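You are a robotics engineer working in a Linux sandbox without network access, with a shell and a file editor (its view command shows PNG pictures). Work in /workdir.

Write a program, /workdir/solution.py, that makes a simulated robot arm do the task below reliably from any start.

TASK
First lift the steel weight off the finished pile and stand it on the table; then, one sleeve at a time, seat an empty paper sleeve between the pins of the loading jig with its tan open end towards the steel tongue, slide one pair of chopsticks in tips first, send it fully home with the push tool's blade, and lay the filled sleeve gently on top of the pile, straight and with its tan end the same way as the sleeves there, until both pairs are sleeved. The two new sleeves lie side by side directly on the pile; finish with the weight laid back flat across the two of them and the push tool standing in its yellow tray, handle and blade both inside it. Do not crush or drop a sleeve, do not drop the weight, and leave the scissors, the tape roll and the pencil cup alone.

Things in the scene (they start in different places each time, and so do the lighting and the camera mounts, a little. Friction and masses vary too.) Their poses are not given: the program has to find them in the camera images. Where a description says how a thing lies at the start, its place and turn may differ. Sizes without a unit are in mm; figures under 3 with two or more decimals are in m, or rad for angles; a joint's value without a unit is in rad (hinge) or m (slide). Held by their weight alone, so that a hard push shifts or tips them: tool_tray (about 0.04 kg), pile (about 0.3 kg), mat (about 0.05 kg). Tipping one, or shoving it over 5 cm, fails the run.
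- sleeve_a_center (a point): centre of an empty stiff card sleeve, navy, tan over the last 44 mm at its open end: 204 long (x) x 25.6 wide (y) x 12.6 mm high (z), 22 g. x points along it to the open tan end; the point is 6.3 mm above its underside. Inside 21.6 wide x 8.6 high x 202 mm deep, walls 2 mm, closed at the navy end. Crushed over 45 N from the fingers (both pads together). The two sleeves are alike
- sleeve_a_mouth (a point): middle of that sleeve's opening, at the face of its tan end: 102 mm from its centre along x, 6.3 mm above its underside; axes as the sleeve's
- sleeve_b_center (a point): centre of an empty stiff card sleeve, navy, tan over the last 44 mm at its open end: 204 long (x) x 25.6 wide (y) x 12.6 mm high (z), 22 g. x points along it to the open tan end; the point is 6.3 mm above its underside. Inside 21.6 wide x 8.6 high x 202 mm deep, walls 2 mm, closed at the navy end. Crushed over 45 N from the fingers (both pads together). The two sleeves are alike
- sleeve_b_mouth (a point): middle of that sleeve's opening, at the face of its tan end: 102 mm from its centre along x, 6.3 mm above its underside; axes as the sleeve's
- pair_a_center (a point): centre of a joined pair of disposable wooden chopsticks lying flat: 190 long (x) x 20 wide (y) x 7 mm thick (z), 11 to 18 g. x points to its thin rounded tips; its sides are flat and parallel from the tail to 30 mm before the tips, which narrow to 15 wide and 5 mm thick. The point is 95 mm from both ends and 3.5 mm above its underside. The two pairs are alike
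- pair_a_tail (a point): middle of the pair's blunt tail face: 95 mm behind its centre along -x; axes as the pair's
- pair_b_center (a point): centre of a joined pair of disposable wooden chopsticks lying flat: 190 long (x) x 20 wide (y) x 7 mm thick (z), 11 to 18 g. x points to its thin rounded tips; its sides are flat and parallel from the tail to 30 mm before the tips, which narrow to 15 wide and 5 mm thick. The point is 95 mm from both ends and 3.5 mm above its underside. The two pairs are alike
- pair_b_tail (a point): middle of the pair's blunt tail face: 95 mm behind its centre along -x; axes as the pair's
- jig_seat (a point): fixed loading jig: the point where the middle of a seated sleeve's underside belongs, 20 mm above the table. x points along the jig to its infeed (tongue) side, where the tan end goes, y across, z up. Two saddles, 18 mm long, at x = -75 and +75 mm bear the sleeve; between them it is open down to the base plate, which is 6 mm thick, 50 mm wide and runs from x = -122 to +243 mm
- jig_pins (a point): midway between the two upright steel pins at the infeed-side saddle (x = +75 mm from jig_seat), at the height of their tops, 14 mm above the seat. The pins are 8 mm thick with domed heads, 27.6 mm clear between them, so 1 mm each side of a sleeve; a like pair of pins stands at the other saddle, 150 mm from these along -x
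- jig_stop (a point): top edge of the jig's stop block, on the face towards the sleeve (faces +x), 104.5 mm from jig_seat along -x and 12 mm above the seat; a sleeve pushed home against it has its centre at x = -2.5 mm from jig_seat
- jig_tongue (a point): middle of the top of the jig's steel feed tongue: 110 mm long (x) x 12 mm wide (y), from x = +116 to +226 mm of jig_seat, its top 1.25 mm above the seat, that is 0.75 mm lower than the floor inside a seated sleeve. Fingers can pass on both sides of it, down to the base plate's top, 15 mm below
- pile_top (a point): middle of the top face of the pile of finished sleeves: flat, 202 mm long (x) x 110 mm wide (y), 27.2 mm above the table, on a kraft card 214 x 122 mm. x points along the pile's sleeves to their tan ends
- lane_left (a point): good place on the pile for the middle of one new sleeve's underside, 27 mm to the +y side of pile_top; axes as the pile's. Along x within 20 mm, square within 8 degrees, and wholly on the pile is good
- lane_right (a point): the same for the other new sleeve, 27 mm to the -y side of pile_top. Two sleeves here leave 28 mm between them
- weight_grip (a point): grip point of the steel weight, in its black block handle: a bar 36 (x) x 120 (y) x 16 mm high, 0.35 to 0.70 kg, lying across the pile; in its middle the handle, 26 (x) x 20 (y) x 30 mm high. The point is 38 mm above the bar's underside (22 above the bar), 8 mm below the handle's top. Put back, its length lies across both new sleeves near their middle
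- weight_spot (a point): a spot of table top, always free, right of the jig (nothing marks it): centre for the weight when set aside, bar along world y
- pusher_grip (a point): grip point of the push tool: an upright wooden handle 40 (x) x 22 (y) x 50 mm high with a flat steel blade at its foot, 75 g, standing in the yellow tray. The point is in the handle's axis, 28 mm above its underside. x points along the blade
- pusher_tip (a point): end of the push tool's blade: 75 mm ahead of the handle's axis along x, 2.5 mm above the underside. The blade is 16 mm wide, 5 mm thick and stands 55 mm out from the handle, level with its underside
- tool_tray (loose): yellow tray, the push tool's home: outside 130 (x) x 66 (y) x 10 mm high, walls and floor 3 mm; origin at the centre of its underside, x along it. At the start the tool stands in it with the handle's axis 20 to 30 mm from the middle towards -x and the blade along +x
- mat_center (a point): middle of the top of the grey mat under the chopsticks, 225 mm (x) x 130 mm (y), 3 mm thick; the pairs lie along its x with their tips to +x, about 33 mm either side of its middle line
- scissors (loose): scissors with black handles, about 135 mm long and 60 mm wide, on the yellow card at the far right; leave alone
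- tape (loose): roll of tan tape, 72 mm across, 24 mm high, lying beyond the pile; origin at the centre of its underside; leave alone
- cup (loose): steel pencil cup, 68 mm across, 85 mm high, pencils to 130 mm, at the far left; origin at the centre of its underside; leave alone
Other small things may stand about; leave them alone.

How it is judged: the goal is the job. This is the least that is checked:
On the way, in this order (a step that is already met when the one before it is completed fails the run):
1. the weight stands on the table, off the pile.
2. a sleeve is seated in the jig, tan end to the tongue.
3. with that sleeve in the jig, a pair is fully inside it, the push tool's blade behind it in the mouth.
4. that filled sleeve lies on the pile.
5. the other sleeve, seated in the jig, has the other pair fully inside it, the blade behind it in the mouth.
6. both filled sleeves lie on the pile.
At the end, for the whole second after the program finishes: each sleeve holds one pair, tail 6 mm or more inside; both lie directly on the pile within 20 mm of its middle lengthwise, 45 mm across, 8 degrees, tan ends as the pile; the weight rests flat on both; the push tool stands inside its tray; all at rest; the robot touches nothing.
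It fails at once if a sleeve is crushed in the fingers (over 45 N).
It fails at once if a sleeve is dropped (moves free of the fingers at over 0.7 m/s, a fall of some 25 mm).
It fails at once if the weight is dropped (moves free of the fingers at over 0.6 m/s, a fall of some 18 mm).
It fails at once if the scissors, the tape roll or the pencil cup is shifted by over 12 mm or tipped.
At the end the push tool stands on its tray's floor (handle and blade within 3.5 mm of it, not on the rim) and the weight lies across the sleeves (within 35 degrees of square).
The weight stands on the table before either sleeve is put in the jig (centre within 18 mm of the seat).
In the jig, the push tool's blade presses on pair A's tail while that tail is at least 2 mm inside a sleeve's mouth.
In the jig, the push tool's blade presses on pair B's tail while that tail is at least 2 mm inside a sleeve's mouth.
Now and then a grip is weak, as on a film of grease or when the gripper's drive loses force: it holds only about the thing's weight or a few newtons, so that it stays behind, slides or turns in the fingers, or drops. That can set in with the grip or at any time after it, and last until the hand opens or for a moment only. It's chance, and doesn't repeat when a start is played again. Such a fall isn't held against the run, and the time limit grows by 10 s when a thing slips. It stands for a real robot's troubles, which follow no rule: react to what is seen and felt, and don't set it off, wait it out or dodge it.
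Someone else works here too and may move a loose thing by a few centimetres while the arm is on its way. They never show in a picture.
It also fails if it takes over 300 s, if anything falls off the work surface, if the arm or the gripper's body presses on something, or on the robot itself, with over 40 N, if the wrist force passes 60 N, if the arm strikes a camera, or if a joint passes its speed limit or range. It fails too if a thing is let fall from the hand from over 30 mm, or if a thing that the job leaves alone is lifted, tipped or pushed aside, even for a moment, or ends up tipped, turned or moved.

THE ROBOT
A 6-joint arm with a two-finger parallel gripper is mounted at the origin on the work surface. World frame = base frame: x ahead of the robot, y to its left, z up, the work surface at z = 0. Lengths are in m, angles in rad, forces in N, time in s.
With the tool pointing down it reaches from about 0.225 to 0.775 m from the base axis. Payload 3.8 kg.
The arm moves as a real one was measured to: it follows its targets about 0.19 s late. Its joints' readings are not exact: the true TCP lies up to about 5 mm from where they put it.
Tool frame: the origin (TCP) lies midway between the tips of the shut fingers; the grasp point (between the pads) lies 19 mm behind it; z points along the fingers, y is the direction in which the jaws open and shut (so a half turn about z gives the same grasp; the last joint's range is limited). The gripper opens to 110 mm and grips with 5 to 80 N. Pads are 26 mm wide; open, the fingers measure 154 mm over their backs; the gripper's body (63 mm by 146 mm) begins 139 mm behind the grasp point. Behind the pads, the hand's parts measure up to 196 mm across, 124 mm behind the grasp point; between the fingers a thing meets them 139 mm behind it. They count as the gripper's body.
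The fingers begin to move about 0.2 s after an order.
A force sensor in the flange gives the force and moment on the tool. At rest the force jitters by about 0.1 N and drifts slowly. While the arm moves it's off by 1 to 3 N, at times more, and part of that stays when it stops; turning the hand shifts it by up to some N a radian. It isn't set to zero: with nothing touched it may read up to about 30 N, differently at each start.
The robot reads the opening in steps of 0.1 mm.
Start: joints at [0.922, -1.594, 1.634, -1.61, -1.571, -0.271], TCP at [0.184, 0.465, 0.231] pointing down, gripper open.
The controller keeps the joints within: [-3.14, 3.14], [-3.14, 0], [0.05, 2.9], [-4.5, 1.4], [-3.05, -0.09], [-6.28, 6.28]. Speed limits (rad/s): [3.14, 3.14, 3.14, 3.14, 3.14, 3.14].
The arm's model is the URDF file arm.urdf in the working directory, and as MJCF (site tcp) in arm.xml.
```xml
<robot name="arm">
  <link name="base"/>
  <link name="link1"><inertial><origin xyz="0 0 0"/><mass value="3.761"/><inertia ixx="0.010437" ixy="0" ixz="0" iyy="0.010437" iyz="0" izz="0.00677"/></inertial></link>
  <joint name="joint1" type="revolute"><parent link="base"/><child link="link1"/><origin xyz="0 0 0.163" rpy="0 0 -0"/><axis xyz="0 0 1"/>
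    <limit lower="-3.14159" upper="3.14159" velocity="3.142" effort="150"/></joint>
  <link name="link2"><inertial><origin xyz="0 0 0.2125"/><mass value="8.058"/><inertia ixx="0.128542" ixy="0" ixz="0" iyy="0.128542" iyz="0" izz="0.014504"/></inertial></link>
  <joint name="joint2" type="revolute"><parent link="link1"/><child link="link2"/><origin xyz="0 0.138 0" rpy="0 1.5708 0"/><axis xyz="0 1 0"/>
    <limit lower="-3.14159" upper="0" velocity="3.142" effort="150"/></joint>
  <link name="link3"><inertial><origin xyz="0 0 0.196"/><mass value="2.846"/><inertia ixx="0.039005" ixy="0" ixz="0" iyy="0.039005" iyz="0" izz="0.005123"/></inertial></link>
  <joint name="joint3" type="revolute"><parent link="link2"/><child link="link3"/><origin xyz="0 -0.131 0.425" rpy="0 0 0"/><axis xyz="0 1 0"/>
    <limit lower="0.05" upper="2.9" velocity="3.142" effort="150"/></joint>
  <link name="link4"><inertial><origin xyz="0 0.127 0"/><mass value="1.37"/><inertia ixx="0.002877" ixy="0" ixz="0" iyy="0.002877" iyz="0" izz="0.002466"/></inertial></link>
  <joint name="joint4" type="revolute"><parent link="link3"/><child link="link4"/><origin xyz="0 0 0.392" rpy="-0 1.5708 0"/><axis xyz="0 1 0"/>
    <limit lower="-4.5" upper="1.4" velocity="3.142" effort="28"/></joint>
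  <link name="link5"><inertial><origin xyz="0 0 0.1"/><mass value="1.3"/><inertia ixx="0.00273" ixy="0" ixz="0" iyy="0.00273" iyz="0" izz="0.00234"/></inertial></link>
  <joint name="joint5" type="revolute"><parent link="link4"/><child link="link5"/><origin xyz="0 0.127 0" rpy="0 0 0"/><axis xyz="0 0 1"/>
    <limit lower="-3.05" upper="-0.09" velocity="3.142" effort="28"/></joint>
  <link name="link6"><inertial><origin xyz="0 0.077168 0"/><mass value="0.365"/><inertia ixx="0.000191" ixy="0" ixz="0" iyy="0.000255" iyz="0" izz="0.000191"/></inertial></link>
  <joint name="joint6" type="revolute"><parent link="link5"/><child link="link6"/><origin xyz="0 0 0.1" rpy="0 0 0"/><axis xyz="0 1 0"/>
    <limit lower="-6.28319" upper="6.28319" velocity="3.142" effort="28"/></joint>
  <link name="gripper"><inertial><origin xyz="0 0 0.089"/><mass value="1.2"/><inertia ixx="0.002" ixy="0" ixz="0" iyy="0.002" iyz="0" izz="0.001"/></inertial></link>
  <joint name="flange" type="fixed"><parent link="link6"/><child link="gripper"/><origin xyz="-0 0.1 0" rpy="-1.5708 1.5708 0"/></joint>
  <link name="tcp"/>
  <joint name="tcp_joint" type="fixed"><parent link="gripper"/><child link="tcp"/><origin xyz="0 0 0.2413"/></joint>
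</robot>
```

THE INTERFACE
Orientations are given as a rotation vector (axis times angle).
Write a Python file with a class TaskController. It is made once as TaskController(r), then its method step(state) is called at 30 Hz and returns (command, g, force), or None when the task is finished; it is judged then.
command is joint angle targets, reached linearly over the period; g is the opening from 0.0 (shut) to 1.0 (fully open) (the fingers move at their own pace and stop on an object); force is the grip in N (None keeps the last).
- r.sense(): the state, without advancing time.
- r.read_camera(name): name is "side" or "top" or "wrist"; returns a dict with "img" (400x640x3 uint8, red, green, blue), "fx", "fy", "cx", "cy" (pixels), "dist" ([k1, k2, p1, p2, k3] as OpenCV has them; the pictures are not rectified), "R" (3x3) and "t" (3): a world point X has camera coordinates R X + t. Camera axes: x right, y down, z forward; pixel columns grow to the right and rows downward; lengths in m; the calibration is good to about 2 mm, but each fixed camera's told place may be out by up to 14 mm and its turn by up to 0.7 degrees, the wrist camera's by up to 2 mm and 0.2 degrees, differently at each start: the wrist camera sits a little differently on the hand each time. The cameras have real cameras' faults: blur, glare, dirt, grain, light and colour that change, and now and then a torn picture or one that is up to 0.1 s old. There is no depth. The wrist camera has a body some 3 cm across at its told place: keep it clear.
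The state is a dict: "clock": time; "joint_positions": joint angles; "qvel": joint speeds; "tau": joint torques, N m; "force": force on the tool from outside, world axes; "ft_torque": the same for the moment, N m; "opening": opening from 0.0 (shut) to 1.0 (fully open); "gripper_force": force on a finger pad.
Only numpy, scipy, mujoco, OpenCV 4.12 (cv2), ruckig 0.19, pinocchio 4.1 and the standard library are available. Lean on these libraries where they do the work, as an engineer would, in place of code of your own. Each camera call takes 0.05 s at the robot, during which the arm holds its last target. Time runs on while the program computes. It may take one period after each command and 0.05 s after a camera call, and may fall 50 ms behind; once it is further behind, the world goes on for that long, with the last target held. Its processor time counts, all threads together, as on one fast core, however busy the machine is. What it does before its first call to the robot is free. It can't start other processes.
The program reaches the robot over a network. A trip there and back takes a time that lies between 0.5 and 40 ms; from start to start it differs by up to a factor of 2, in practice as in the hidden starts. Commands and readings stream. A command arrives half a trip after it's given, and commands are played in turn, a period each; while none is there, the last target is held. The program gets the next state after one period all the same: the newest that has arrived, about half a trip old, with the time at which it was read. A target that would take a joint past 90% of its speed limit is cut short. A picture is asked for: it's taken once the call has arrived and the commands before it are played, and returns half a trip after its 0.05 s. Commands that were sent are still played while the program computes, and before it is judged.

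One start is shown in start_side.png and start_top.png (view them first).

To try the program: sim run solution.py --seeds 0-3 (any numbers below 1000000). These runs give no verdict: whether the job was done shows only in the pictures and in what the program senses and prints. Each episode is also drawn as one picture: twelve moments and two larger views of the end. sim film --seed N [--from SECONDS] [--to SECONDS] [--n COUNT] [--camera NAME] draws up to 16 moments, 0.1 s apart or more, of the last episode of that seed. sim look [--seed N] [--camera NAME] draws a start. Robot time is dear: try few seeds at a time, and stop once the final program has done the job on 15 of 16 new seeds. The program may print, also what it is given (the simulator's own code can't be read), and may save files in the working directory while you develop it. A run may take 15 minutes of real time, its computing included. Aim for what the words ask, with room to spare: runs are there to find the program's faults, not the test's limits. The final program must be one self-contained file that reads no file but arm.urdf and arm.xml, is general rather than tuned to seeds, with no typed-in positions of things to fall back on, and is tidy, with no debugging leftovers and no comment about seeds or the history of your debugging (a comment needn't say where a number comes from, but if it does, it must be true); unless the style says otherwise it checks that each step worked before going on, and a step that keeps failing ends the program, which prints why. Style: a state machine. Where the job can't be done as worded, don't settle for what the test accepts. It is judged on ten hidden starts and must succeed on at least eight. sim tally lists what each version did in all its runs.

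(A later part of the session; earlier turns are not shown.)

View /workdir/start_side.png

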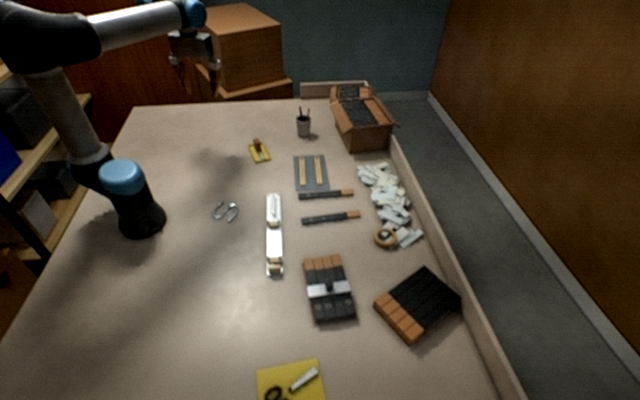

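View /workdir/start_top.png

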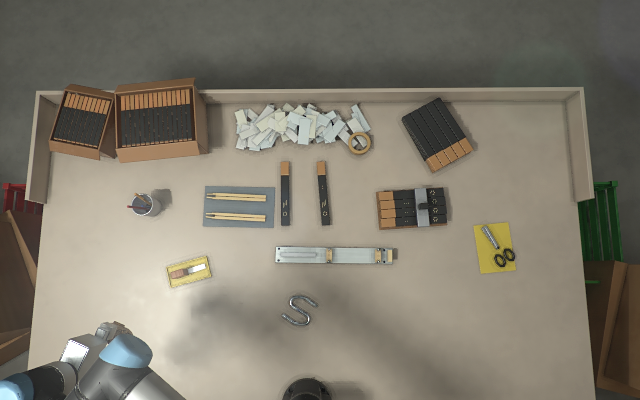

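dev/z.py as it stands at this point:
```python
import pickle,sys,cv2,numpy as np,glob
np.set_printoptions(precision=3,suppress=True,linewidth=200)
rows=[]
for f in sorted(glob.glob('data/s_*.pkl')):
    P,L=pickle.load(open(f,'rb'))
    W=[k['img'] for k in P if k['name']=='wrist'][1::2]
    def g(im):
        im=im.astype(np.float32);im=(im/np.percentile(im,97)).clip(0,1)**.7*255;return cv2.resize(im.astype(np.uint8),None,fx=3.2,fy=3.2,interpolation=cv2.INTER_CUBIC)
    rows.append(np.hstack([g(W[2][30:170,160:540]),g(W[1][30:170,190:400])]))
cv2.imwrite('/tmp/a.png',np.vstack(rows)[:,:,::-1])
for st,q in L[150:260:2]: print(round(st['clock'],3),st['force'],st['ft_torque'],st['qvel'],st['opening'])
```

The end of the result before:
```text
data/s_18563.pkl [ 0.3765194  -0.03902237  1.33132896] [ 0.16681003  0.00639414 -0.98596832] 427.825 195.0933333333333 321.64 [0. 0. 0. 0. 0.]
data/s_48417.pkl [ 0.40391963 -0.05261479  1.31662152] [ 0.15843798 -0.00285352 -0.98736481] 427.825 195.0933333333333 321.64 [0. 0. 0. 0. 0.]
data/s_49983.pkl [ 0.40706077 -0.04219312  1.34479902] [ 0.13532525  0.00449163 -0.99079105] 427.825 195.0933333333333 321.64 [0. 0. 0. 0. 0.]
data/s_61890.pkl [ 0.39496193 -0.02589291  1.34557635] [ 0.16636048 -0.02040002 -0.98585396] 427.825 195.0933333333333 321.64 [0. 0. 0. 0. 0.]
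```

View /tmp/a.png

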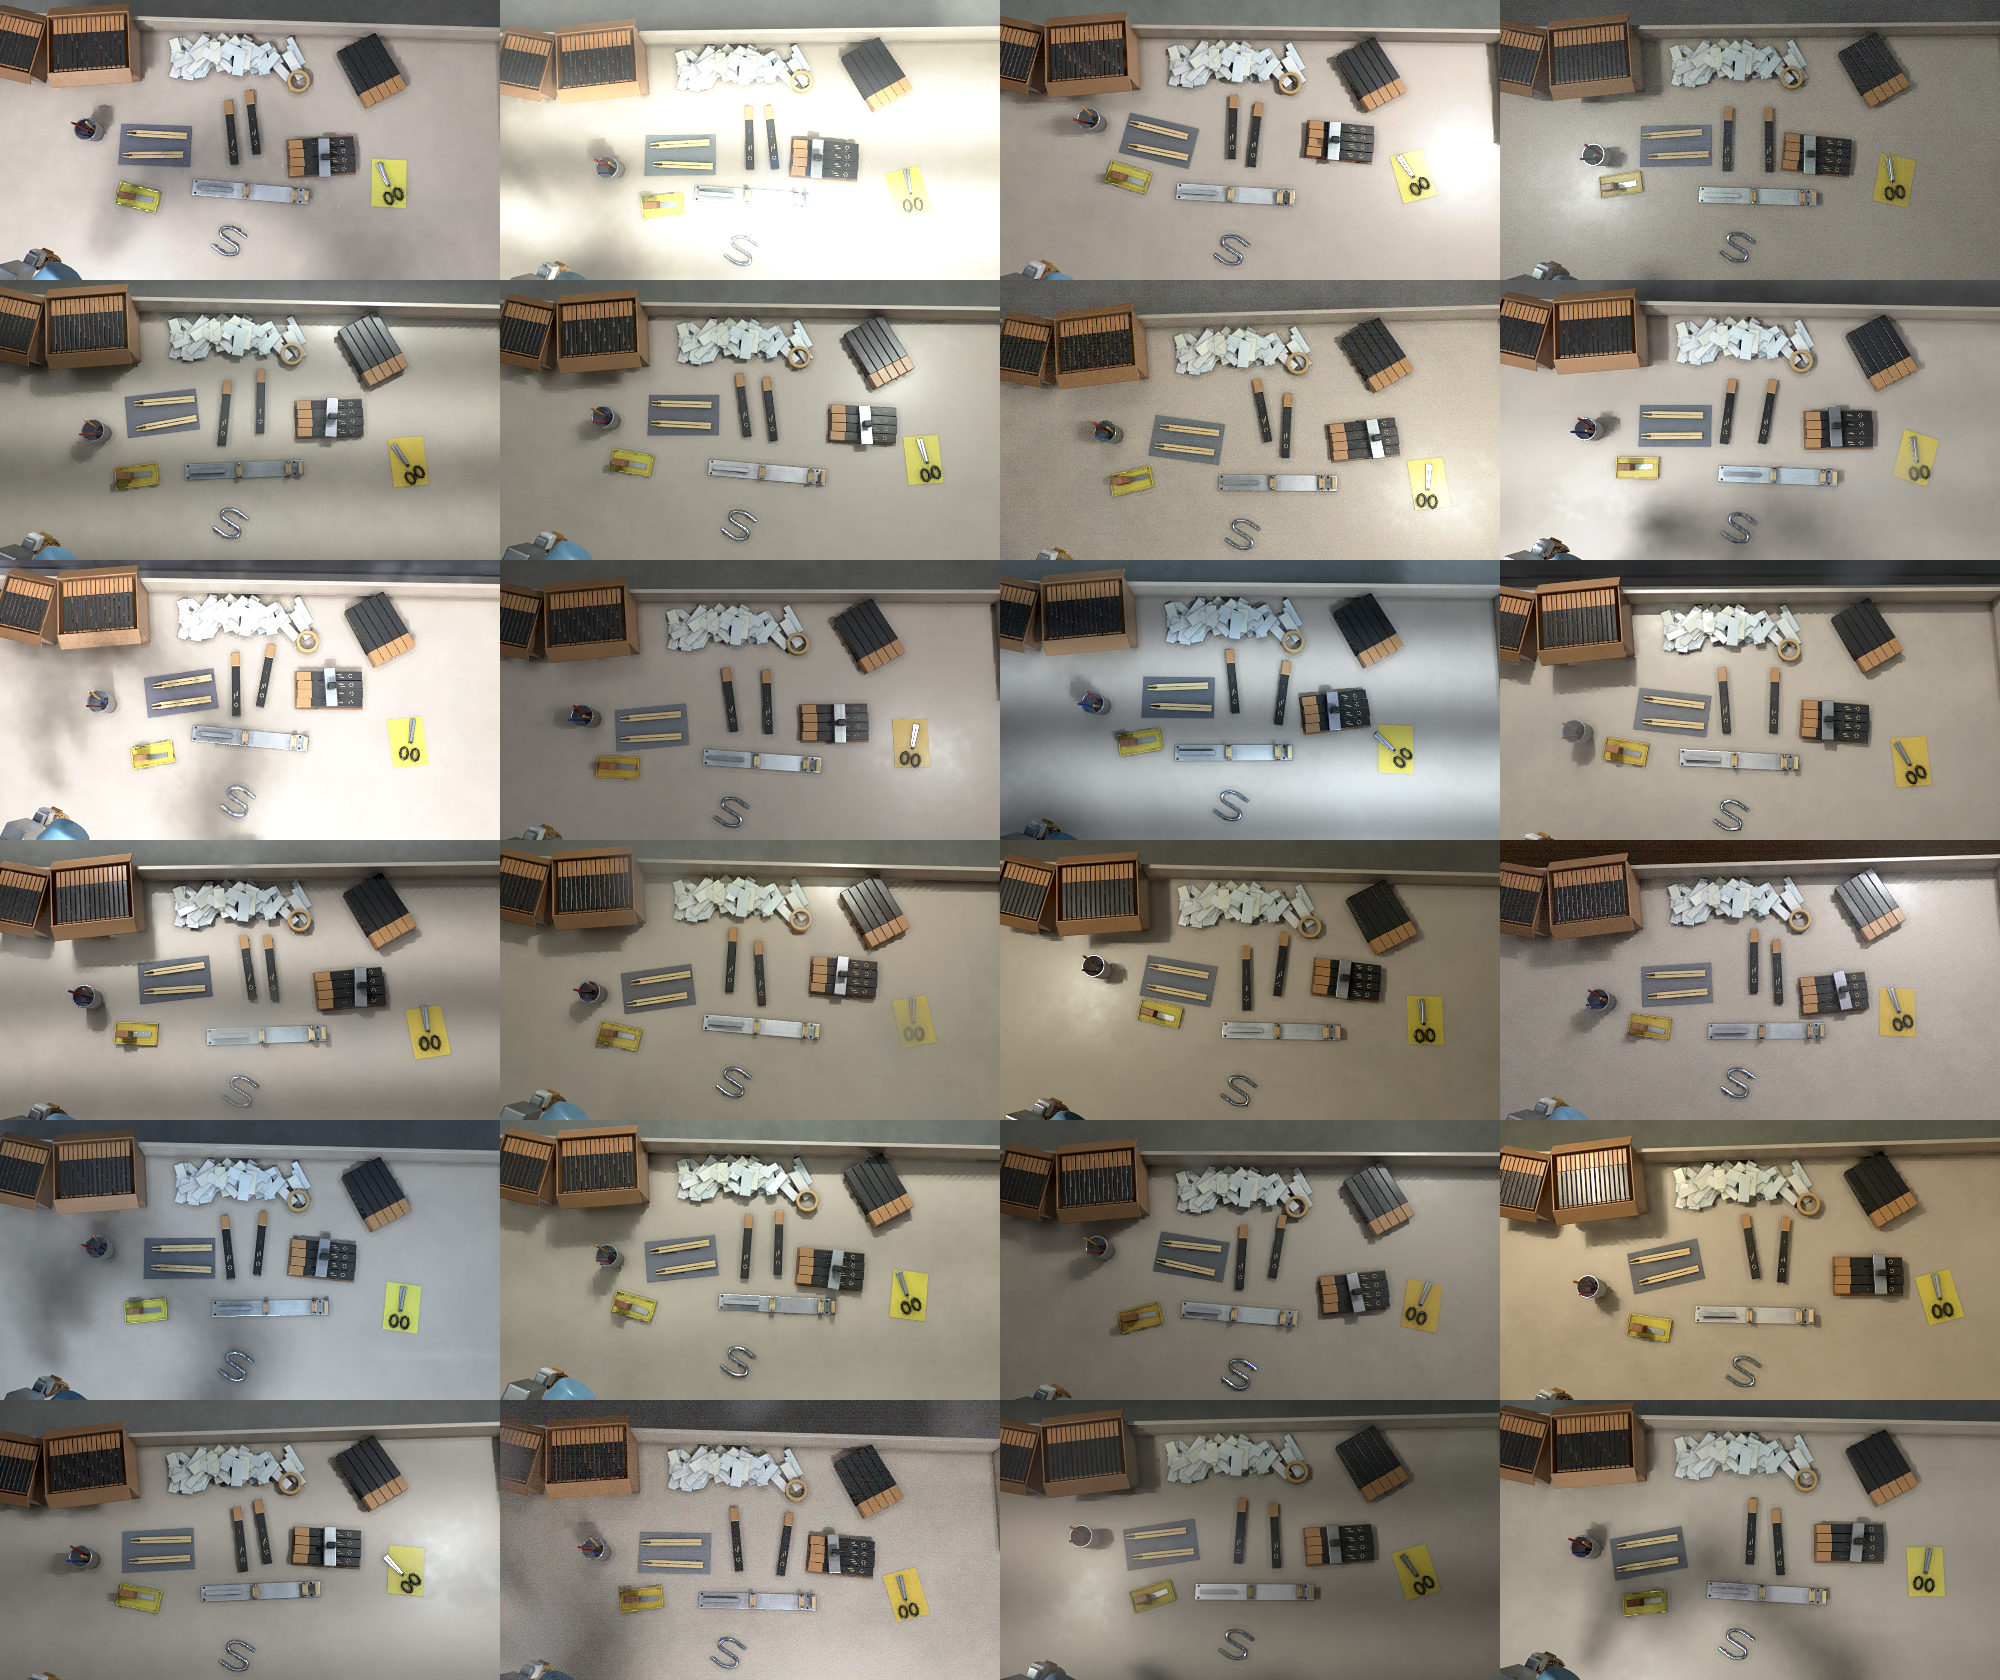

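```bash
cd /workdir; cat > dev/vis.py <<'E'
import cv2
import mujoco
import numpy as np
from numpy.lib.stride_tricks import sliding_window_view
from scipy.spatial.transform import Rotation

MM = 1e-3
DEG = np.pi / 180
REACH = (0.225, 0.775)


# ---------------------------------------------------------------- poses (4 x 4 matrices)

def pose(x=0.0, y=0.0, z=0.0, yaw=0.0):
    c, s = np.cos(yaw), np.sin(yaw)
    return np.array([[c, -s, 0, x], [s, c, 0, y], [0, 0, 1, z], [0, 0, 0, 1.0]])


def yaw_of(T):
    return np.arctan2(T[1, 0], T[0, 0])


def tilt_of(T):
    return np.arccos(min(T[2, 2], 1.0))


def level(T, z=None):
    """The same place and heading, lying flat, at height z if given."""
    return pose(T[0, 3], T[1, 3], T[2, 3] if z is None else z, yaw_of(T))


def between(A, B):
    """Pose B in the frame of pose A."""
    return np.linalg.solve(A, B)


def apply(T, points):
    return points @ T[:3, :3].T + T[:3, 3]


def wrap(angle):
    return (angle + np.pi) % (2 * np.pi) - np.pi


def corners(x0, x1, y0, y1, z0, z1):
    """Corners of a box given in mm."""
    return MM * np.array([[x, y, z] for x in (x0, x1) for y in (y0, y1) for z in (z0, z1)])


# ---------------------------------------------------------------- what the things look like

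# How the inside of an outline differs from its outside: weights on (brightness, warmth of
# colour), scaled so that a clear edge gives about 1.
DARK = (-2.0, 0.0)
LIGHT = (2.5, 0.0)
WARM = (0.0, 4.0)
WOOD = (0.8, 5.0)
STEEL = (0.0, -10.0)


class Shape:
    """Points on a thing's outlines, in its own frame (origin in its underside), from sizes in mm."""

    def __init__(self, name, *outlines, solid=()):
        self.name = name
        self.solid = [corners(*box) for box in solid]
        rows = np.array([row for outline in outlines for row in outline])
        self.top = MM * rows[:, [0, 1, 2]]
        self.foot = MM * rows[:, [0, 1, 3]]
        self.normal = np.c_[rows[:, 4:6], np.zeros(len(rows))]
        self.contrast = rows[:, 6:8].astype(np.float32)


def box(x0, x1, y0, y1, top, foot, contrast, sides="xXyY", step=8.0):
    """Outline of an upright box; `sides` picks its faces (x: towards -x, X: towards +x, ...)."""
    def along(a, b, step):
        n = max(2, round((b - a) / step))
        return a + (b - a) * (np.arange(n) + 1) / (n + 1)
    faces = {"x": [(x0, y, -1, 0) for y in along(y0, y1, step / 2)],
             "X": [(x1, y, 1, 0) for y in along(y0, y1, step / 2)],
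             "y": [(x, y0, 0, -1) for x in along(x0, x1, step)],
             "Y": [(x, y1, 0, 1) for x in along(x0, x1, step)]}
    return [(x, y, top, foot, nx, ny, *contrast) for side in sides for x, y, nx, ny in faces[side]]


def disc(x, y, radius, z, contrast):
    return [(x + radius * np.cos(a), y + radius * np.sin(a), z, z, np.cos(a), np.sin(a), *contrast)
            for a in np.arange(6) * np.pi / 3]


SLEEVE = Shape("sleeve",
               box(-102, 58, -12.8, 12.8, 12.6, 0, DARK, "xyY"),
               box(58, 102, -12.8, 12.8, 12.6, 0, WARM, "XyY"),
               box(58, 102, -12.8, 12.8, 12.6, 12.6, WOOD, "x"),
               solid=[(-102, 102, -12.8, 12.8, 0, 12.6)])
PAIR = Shape("pair",
             box(-95, 55, -10, 10, 7, 3.5, WOOD, "xyY", step=6),
             box(70, 95, -7.5, 7.5, 3.5, 3.5, WOOD, "yY", step=6),
             box(70, 95, 4, 6, 3.5, 3.5, WOOD, "X"), box(70, 95, -6, -4, 3.5, 3.5, WOOD, "X"),
             box(58, 95, -2.5, 2.5, 5, 5, np.negative(WOOD), "x"),
             solid=[(-95, 95, -10, 10, 0, 7)])
JIG = Shape("jig",
            box(-60, 60, -25, 25, 6, 6, STEEL, "yY"), box(90, 243, -25, 25, 6, 6, STEEL, "XyY"),
            box(66, 84, -11, 11, 20, 6, WARM, "xX", step=5),
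            box(-84, -66, -11, 11, 20, 6, WARM, "xX", step=5),
            box(-116.5, -104.5, -20, 20, 32, 6, WARM, step=6),
            *[disc(x, y, 3.5, 7, DARK) for x in (-96, 235) for y in (-17, 17)])
PILE = Shape("pile",
             box(-101, 57, -55, 55, 27.2, 27.2, DARK, "xyY", step=14),
             box(57, 101, -55, 55, 27.2, 27.2, WARM, "yY"),
             box(57, 107, -55, 55, 1, 1, WARM, "X", step=20),
             box(57, 101, -55, 55, 27.2, 27.2, WOOD, "x", step=12))
WEIGHT = Shape("weight",
               box(-18, 18, 14, 55, 16, 16, LIGHT, "xX", step=10), box(-18, 18, -55, -14, 16, 16, LIGHT, "xX", step=10),
               box(-18, 18, -60, 60, 16, 16, STEEL, "yY"),
               box(-13, 13, -10, 10, 46, 16, DARK, "yY", step=4),
               solid=[(-18, 18, -60, 60, 0, 16), (-13, 13, -10, 10, 16, 46)])
TRAY = Shape("tray", box(-65, 65, -33, 33, 10, 0, (0.0, 2.5)))
TOOL = Shape("push tool",
             box(-20, 20, -11, 11, 50, 0, DARK, step=5),
             box(30, 75, -8, 8, 5, 5, (0.0, -3.0), "XyY", step=4),
             solid=[(-20, 20, -11, 11, 0, 50), (20, 75, -8, 8, 0, 5)])


# ---------------------------------------------------------------- finding things in pictures

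class Picture:
    """A camera picture as (brightness, warmth) relative to the table's colour."""

    def __init__(self, shots):
        shot = shots[-1]
        self.R, self.t = np.asarray(shot["R"]), np.asarray(shot["t"])
        self.focal = np.array([shot["fx"], shot["fy"]])
        self.centre = np.array([shot["cx"], shot["cy"]])
        self.dist = np.asarray(shot["dist"])
        self.eye = -self.R.T @ self.t
        a, b, c = (s["img"] for s in shots)
        image = np.maximum(np.minimum(a, b), np.minimum(np.maximum(a, b), c))  # median of three
        self.image = image
        table = np.median(image[80:280:4, 120:520:4].reshape(-1, 3), axis=0) + 1.0
        mix = np.array([[1 / 3, 1 / 3, 1 / 3], [1, 0, -1]]) / table
        self.linear = cv2.transform(image.astype(np.float32), mix)
        self.hidden = np.zeros(image.shape[:2], np.uint8)

    def project(self, points):
        p = points @ self.R.T + self.t
        u = p[..., :2] / p[..., 2:]
        if self.dist.any():
            r2 = (u * u).sum(-1, keepdims=True)
            u = u * (1 + r2 * (self.dist[0] + r2 * (self.dist[1] + r2 * self.dist[4])))
        return u * self.focal + self.centre

    def hide(self, points, margin=3):
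        """Marks the convex body with these corners as being in the way."""
        hull = cv2.convexHull(np.round(self.project(points)).astype(np.int32))
        cv2.fillConvexPoly(self.hidden, hull, 1)
        cv2.polylines(self.hidden, [hull], True, 1, 2 * margin)

    def sample(self, pixels):
        """Values at a 2-D array of pixels, and which of them can be seen."""
        pixels = pixels.astype(np.float32)
        values = cv2.remap(self.linear, pixels, None, cv2.INTER_CUBIC)
        hidden = cv2.remap(self.hidden, pixels, None, cv2.INTER_NEAREST, borderValue=1)
        return values, hidden == 0

    def plan(self, origin, shape, cell, z):
        """The plane at height z as seen from straight above, indexed [x, y]."""
        x, y = np.meshgrid(*(o + cell * np.arange(n) for o, n in zip(origin, shape)), indexing="ij")
        values, seen = self.sample(self.project(np.stack([x, y, np.full_like(x, z)], -1)))
        return shadow_free(cv2.GaussianBlur(values, None, 0.7)), seen

    def outline(self, shape, T):
        """The shape's outline points in its own frame: a face turned to the eye ends at its foot."""
        eye = between(T, pose(*self.eye))[:3, 3]
        facing = ((eye - shape.top) * shape.normal).sum(1) > 0
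        return np.where(facing[:, None], shape.foot, shape.top)


def shadow_free(values):
    """Log brightness and warmth per brightness, whose steps don't depend on the light."""
    brightness = np.maximum(values[..., 0], 0) + 0.08
    return np.stack([np.log(brightness), values[..., 1] / brightness], -1)


def search(picture, shape, guess, span, turn, cell=2 * MM, avoid=()):
    """Best level pose within +-span and +-turn of the guess, and its score (1: all edges clear).

    Poses for which a function in `avoid` (of x, y arrays) is true are left out.
    """
    points = picture.outline(shape, guess)
    radius = np.hypot(points[:, 0], points[:, 1]).max()
    half = np.ceil(np.broadcast_to(span, 2) / cell).astype(int)
    pad = int(radius / cell) + 4
    z = guess[2, 3] + np.median(points[:, 2])
    plan, seen = picture.plan(guess[:2, 3] - cell * (half + pad), 2 * (half + pad) + 1, cell, z)
    contrasts, kind = np.unique(shape.contrast, axis=0, return_inverse=True)
    layers = np.where(seen, np.moveaxis(plan @ contrasts.T, -1, 0), np.nan).astype(np.float32)
    windows = sliding_window_view(layers, 2 * half + 1, axis=(1, 2))
    x, y = np.meshgrid(*(o + cell * np.arange(-n, n + 1) for o, n in zip(guess[:2, 3], half)),
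                       indexing="ij")
    banned = np.any([np.zeros(x.shape, bool)] + [test(x, y) for test in avoid], axis=0)
    best = (-1.0, guess)
    for angle in np.linspace(-turn, turn, 2 * int(np.ceil(turn * radius / (2 * cell))) + 1):
        T = level(guess) @ pose(yaw=angle)
        rays = apply(T, points) - picture.eye
        on_plan = picture.eye[:2] + rays[:, :2] * (z - picture.eye[2]) / rays[:, 2:] - T[:2, 3]
        normal = shape.normal[:, :2] @ T[:2, :2].T
        inner, outer = (np.clip(np.round(on_plan / cell + s * normal).astype(int) + pad, 0, 2 * pad)
                        for s in (-1.3, 1.3))
        step = windows[kind, inner[:, 0], inner[:, 1]] - windows[kind, outer[:, 0], outer[:, 1]]
        visible = step == step
        step = np.tanh(step, where=visible, out=np.zeros_like(step))
        score = step.sum(0) / np.maximum(visible.sum(0), 0.6 * len(points))
        score[banned] = -1
        i = np.unravel_index(score.argmax(), score.shape)
        if score[i] > best[0]:
            best = (float(score[i]), pose(x[i], y[i], guess[2, 3], yaw_of(T)))
    return best[1], best[0]


def edge_offsets(picture, shape, T, reach):
    """Looks for each outline point's edge within `reach` pixels along its normal.

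    Returns the offsets (pixels), their change with a small move (shift, turn) of the thing,
    and weights: 0 where there is no edge, nan where the point is hidden.
    """
    points = picture.outline(shape, T)
    pixels = picture.project(apply(T, points))
    moved = [picture.project(apply(T, points + 1e-4 * axis)) for axis in np.eye(3)]
    by_shift = (np.stack(moved, -1) - pixels[..., None]) / 1e-4
    tangent = np.einsum("nij,nj->ni", by_shift, np.cross(shape.normal, [0, 0, 1]))
    normal = tangent[:, ::-1] * [1, -1] / np.linalg.norm(tangent, axis=1, keepdims=True)
    normal *= np.sign(np.einsum("ni,nij,nj->n", normal, by_shift, shape.normal))[:, None]
    shift = np.einsum("ni,nij->nj", normal, by_shift)
    jacobian = np.c_[shift, np.cross(points, shift)]

    s = np.arange(-reach - 1.5, reach + 1.6, 0.5)
    line = pixels[:, None] + s[:, None] * normal[:, None]
    strips = [picture.sample(line + k * normal[:, None, ::-1] * [1, -1]) for k in (-1, 0, 1)]
    values = np.mean([v for v, _ in strips], axis=0)
    steps = []
    for v in (shadow_free(values), values):
        profile = np.einsum("nsc,nc->ns", v, shape.contrast)
        steps.append(profile[:, :-4] - profile[:, 4:])
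    strength, slope = steps
    s, rows = s[2:-2], np.arange(len(points))
    peak = (slope[:, 1:-1] >= slope[:, :-2]) & (slope[:, 1:-1] > slope[:, 2:])
    merit = peak * strength[:, 1:-1] / (1 + (s[1:-1] / reach) ** 2)
    i = merit.argmax(1) + 1
    a, b, c = slope[rows, i - 1], slope[rows, i], slope[rows, i + 1]
    offset = s[i] + 0.25 * np.clip((c - a) / np.maximum(2 * b - a - c, 1e-6), -1, 1)
    weight = np.where(merit.max(1) > 0.15, np.clip(strength[rows, i], 0, 1), 0.0)
    return offset, jacobian, np.where(strips[1][1].all(1), weight, np.nan)


# How far a fit may move a pose: x, y, z, roll, pitch, yaw.
FLAT = np.array([0.02, 0.02, 0.0003, 0.001, 0.001, 0.2])
UPRIGHT = np.array([0.02, 0.02, 0.004, 0.001, 0.001, 0.2])
LOOSE = np.array([0.02, 0.02, 0.02, 0.05, 0.2, 0.2])


def refine(pictures, shape, T, freedom=FLAT):
    """Fits the pose to the edges. Returns it and the share of visible points lying on an edge."""
    total = np.zeros(6)
    for reach in (4.0, 3.0, 2.0, 1.5, 1.5):
        parts = [edge_offsets(picture, shape, T, reach) for picture in pictures]
        offset, jacobian, weight = (np.concatenate(p) for p in zip(*parts))
        visible = max(np.isfinite(weight).sum(), 0.35 * len(weight))
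        weight = np.nan_to_num(weight)
        move = np.zeros(6)
        for _ in range(4):
            w = weight / (1 + ((offset - jacobian @ move) / (0.3 * reach)) ** 2)
            prior = 1 / freedom ** 2
            move = np.linalg.solve((jacobian.T * w) @ jacobian + np.diag(prior),
                                   jacobian.T @ (w * offset) - prior * total)
        total += move
        step = pose(*move[:3])
        step[:3, :3] = Rotation.from_rotvec(move[3:]).as_matrix()
        T = T @ step
    return T, ((weight > 0) & (np.abs(offset - jacobian @ move) < 1.0)).sum() / visible
E
cat > dev/t1.py <<'E'
import sys,glob,pickle,time;sys.path.insert(0,'dev')
from vis import *
np.set_printoptions(precision=4,suppress=True,linewidth=200)
def draw(im,pic,sh,T,sc,col=(0,0,255)):
    for u in pic.project(apply(T,pic.outline(sh,T))): cv2.circle(im,tuple(np.round((u+.5)*sc-.5).astype(int)),1,col,-1)
def glob_find(pic):
    c=pose(.52,0,0,0);out={}
    near=lambda T,r:(lambda x,y:np.hypot(x-T[0,3],y-T[1,3])<r)
    def f(sh,yaw,av=(),turn=25):
        t=time.time();T,s=search(pic,sh,c@pose(yaw=yaw*DEG),(.22,.6),turn*DEG,4*MM,av)
        T,s2=search(pic,sh,T,.008,4*DEG,2*MM)
        return (sh,T,s,s2,time.time()-t)
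    o=[f(JIG,90,turn=15),f(PILE,90),f(TRAY,-90),f(SLEEVE,0),f(PAIR,90)]
    o.append(f(SLEEVE,0,[near(o[3][1],.03)]));o.append(f(PAIR,90,[near(o[4][1],.03)]))
    return o
if __name__=='__main__':
    P,_=pickle.load(open('data/s_49983.pkl','rb'));I=[]
    for f in sorted(glob.glob('data/top/*.png')):
        k=dict(P[0]);k['img']=cv2.imread(f)[:,:,::-1].copy();pic=Picture([k]*3);im=cv2.imread(f)
        o=glob_find(pic)
        print(f,' '.join('%s %.2f/%.2f'%(a[0].name,a[2],a[3]) for a in o),'%.2f'%sum(a[4] for a in o))
        for a in o: draw(im,pic,a[0],a[1],1)
        I.append(im[60:340,60:560])
    cv2.imwrite('/tmp/a.png',np.vstack([np.hstack(I[i:i+4]) for i in range(0,24,4)]))
E
OPENBLAS_NUM_THREADS=1 python3 dev/t1.py
```

View /tmp/a.png

```text
data/top/10.png jig 0.78/0.78 pile 0.71/0.66 tray 0.79/0.76 sleeve 0.90/0.89 pair 0.93/0.93 sleeve 0.89/0.85 pair 0.90/0.93 0.89
data/top/11.png jig 0.30/0.25 pile 0.64/0.53 tray 0.63/0.54 sleeve 0.69/0.66 pair 0.87/0.82 sleeve 0.69/0.63 pair 0.82/0.74 0.79
data/top/12.png jig 0.77/0.78 pile 0.65/0.61 tray 0.81/0.77 sleeve 0.88/0.81 pair 0.91/0.89 sleeve 0.82/0.77 pair 0.89/0.87 0.82
data/top/13.png jig 0.76/0.78 pile 0.71/0.64 tray 0.53/0.59 sleeve 0.84/0.79 pair 0.90/0.89 sleeve 0.83/0.74 pair 0.88/0.89 0.85
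data/top/14.png jig 0.79/0.80 pile 0.66/0.55 tray 0.80/0.80 sleeve 0.81/0.74 pair 0.89/0.87 sleeve 0.81/0.75 pair 0.89/0.87 0.78
data/top/15.png jig 0.72/0.75 pile 0.62/0.55 tray 0.83/0.79 sleeve 0.85/0.81 pair 0.95/0.92 sleeve 0.83/0.75 pair 0.93/0.89 0.73
data/top/16.png jig 0.74/0.74 pile 0.65/0.58 tray 0.79/0.76 sleeve 0.87/0.80 pair 0.94/0.90 sleeve 0.86/0.81 pair 0.91/0.89 0.75
data/top/17.png jig 0.73/0.75 pile 0.72/0.67 tray 0.78/0.79 sleeve 0.89/0.87 pair 0.93/0.89 sleeve 0.89/0.84 pair 0.90/0.91 0.73
data/top/18.png jig 0.66/0.68 pile 0.66/0.65 tray 0.81/0.72 sleeve 0.86/0.84 pair 0.92/0.90 sleeve 0.85/0.82 pair 0.88/0.88 0.76
data/top/19.png jig 0.77/0.81 pile 0.67/0.60 tray 0.92/0.86 sleeve 0.88/0.82 pair 0.95/0.93 sleeve 0.85/0.76 pair 0.89/0.92 0.73
data/top/20.png jig 0.75/0.78 pile 0.77/0.71 tray 0.83/0.83 sleeve 0.90/0.86 pair 0.96/0.91 sleeve 0.88/0.88 pair 0.95/0.90 0.71
data/top/21.png jig 0.71/0.69 pile 0.66/0.63 tray 0.82/0.80 sleeve 0.91/0.87 pair 0.89/0.85 sleeve 0.80/0.79 pair 0.87/0.85 0.69
data/top/22.png jig 0.62/0.57 pile 0.64/0.59 tray 0.88/0.84 sleeve 0.80/0.78 pair 0.92/0.87 sleeve 0.76/0.75 pair 0.88/0.87 0.73
data/top/23.png jig 0.78/0.80 pile 0.69/0.62 tray 0.84/0.83 sleeve 0.89/0.85 pair 0.89/0.88 sleeve 0.84/0.81 pair 0.88/0.90 0.74
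data/top/24.png jig 0.83/0.85 pile 0.75/0.73 tray 0.83/0.81 sleeve 0.90/0.84 pair 0.93/0.91 sleeve 0.89/0.88 pair 0.92/0.88 0.72
data/top/25.png jig 0.76/0.71 pile 0.71/0.59 tray 0.84/0.79 sleeve 0.88/0.79 pair 0.93/0.89 sleeve 0.82/0.78 pair 0.92/0.92 0.71
data/top/26.png jig 0.77/0.73 pile 0.76/0.68 tray 0.81/0.76 sleeve 0.93/0.88 pair 0.95/0.93 sleeve 0.92/0.88 pair 0.94/0.93 0.72
data/top/27.png jig 0.78/0.80 pile 0.75/0.64 tray 0.83/0.81 sleeve 0.89/0.86 pair 0.91/0.93 sleeve 0.87/0.85 pair 0.90/0.92 0.72
data/top/28.png jig 0.81/0.84 pile 0.68/0.64 tray 0.88/0.87 sleeve 0.90/0.84 pair 0.95/0.91 sleeve 0.88/0.85 pair 0.91/0.92 0.71
data/top/29.png jig 0.74/0.77 pile 0.63/0.59 tray 0.84/0.81 sleeve 0.87/0.80 pair 0.93/0.88 sleeve 0.86/0.82 pair 0.92/0.87 0.77
data/top/30.png jig 0.77/0.78 pile 0.69/0.62 tray 0.84/0.81 sleeve 0.84/0.77 pair 0.94/0.93 sleeve 0.83/0.80 pair 0.93/0.92 0.80
data/top/31.png jig 0.76/0.77 pile 0.74/0.65 tray 0.82/0.82 sleeve 0.90/0.88 pair 0.92/0.90 sleeve 0.89/0.85 pair 0.90/0.85 0.79
data/top/32.png jig 0.69/0.71 pile 0.69/0.65 tray 0.73/0.67 sleeve 0.88/0.82 pair 0.86/0.85 sleeve 0.81/0.71 pair 0.85/0.82 0.69
data/top/33.png jig 0.70/0.67 pile 0.63/0.59 tray 0.82/0.78 sleeve 0.93/0.88 pair 0.87/0.88 sleeve 0.89/0.84 pair 0.87/0.85 0.75
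```

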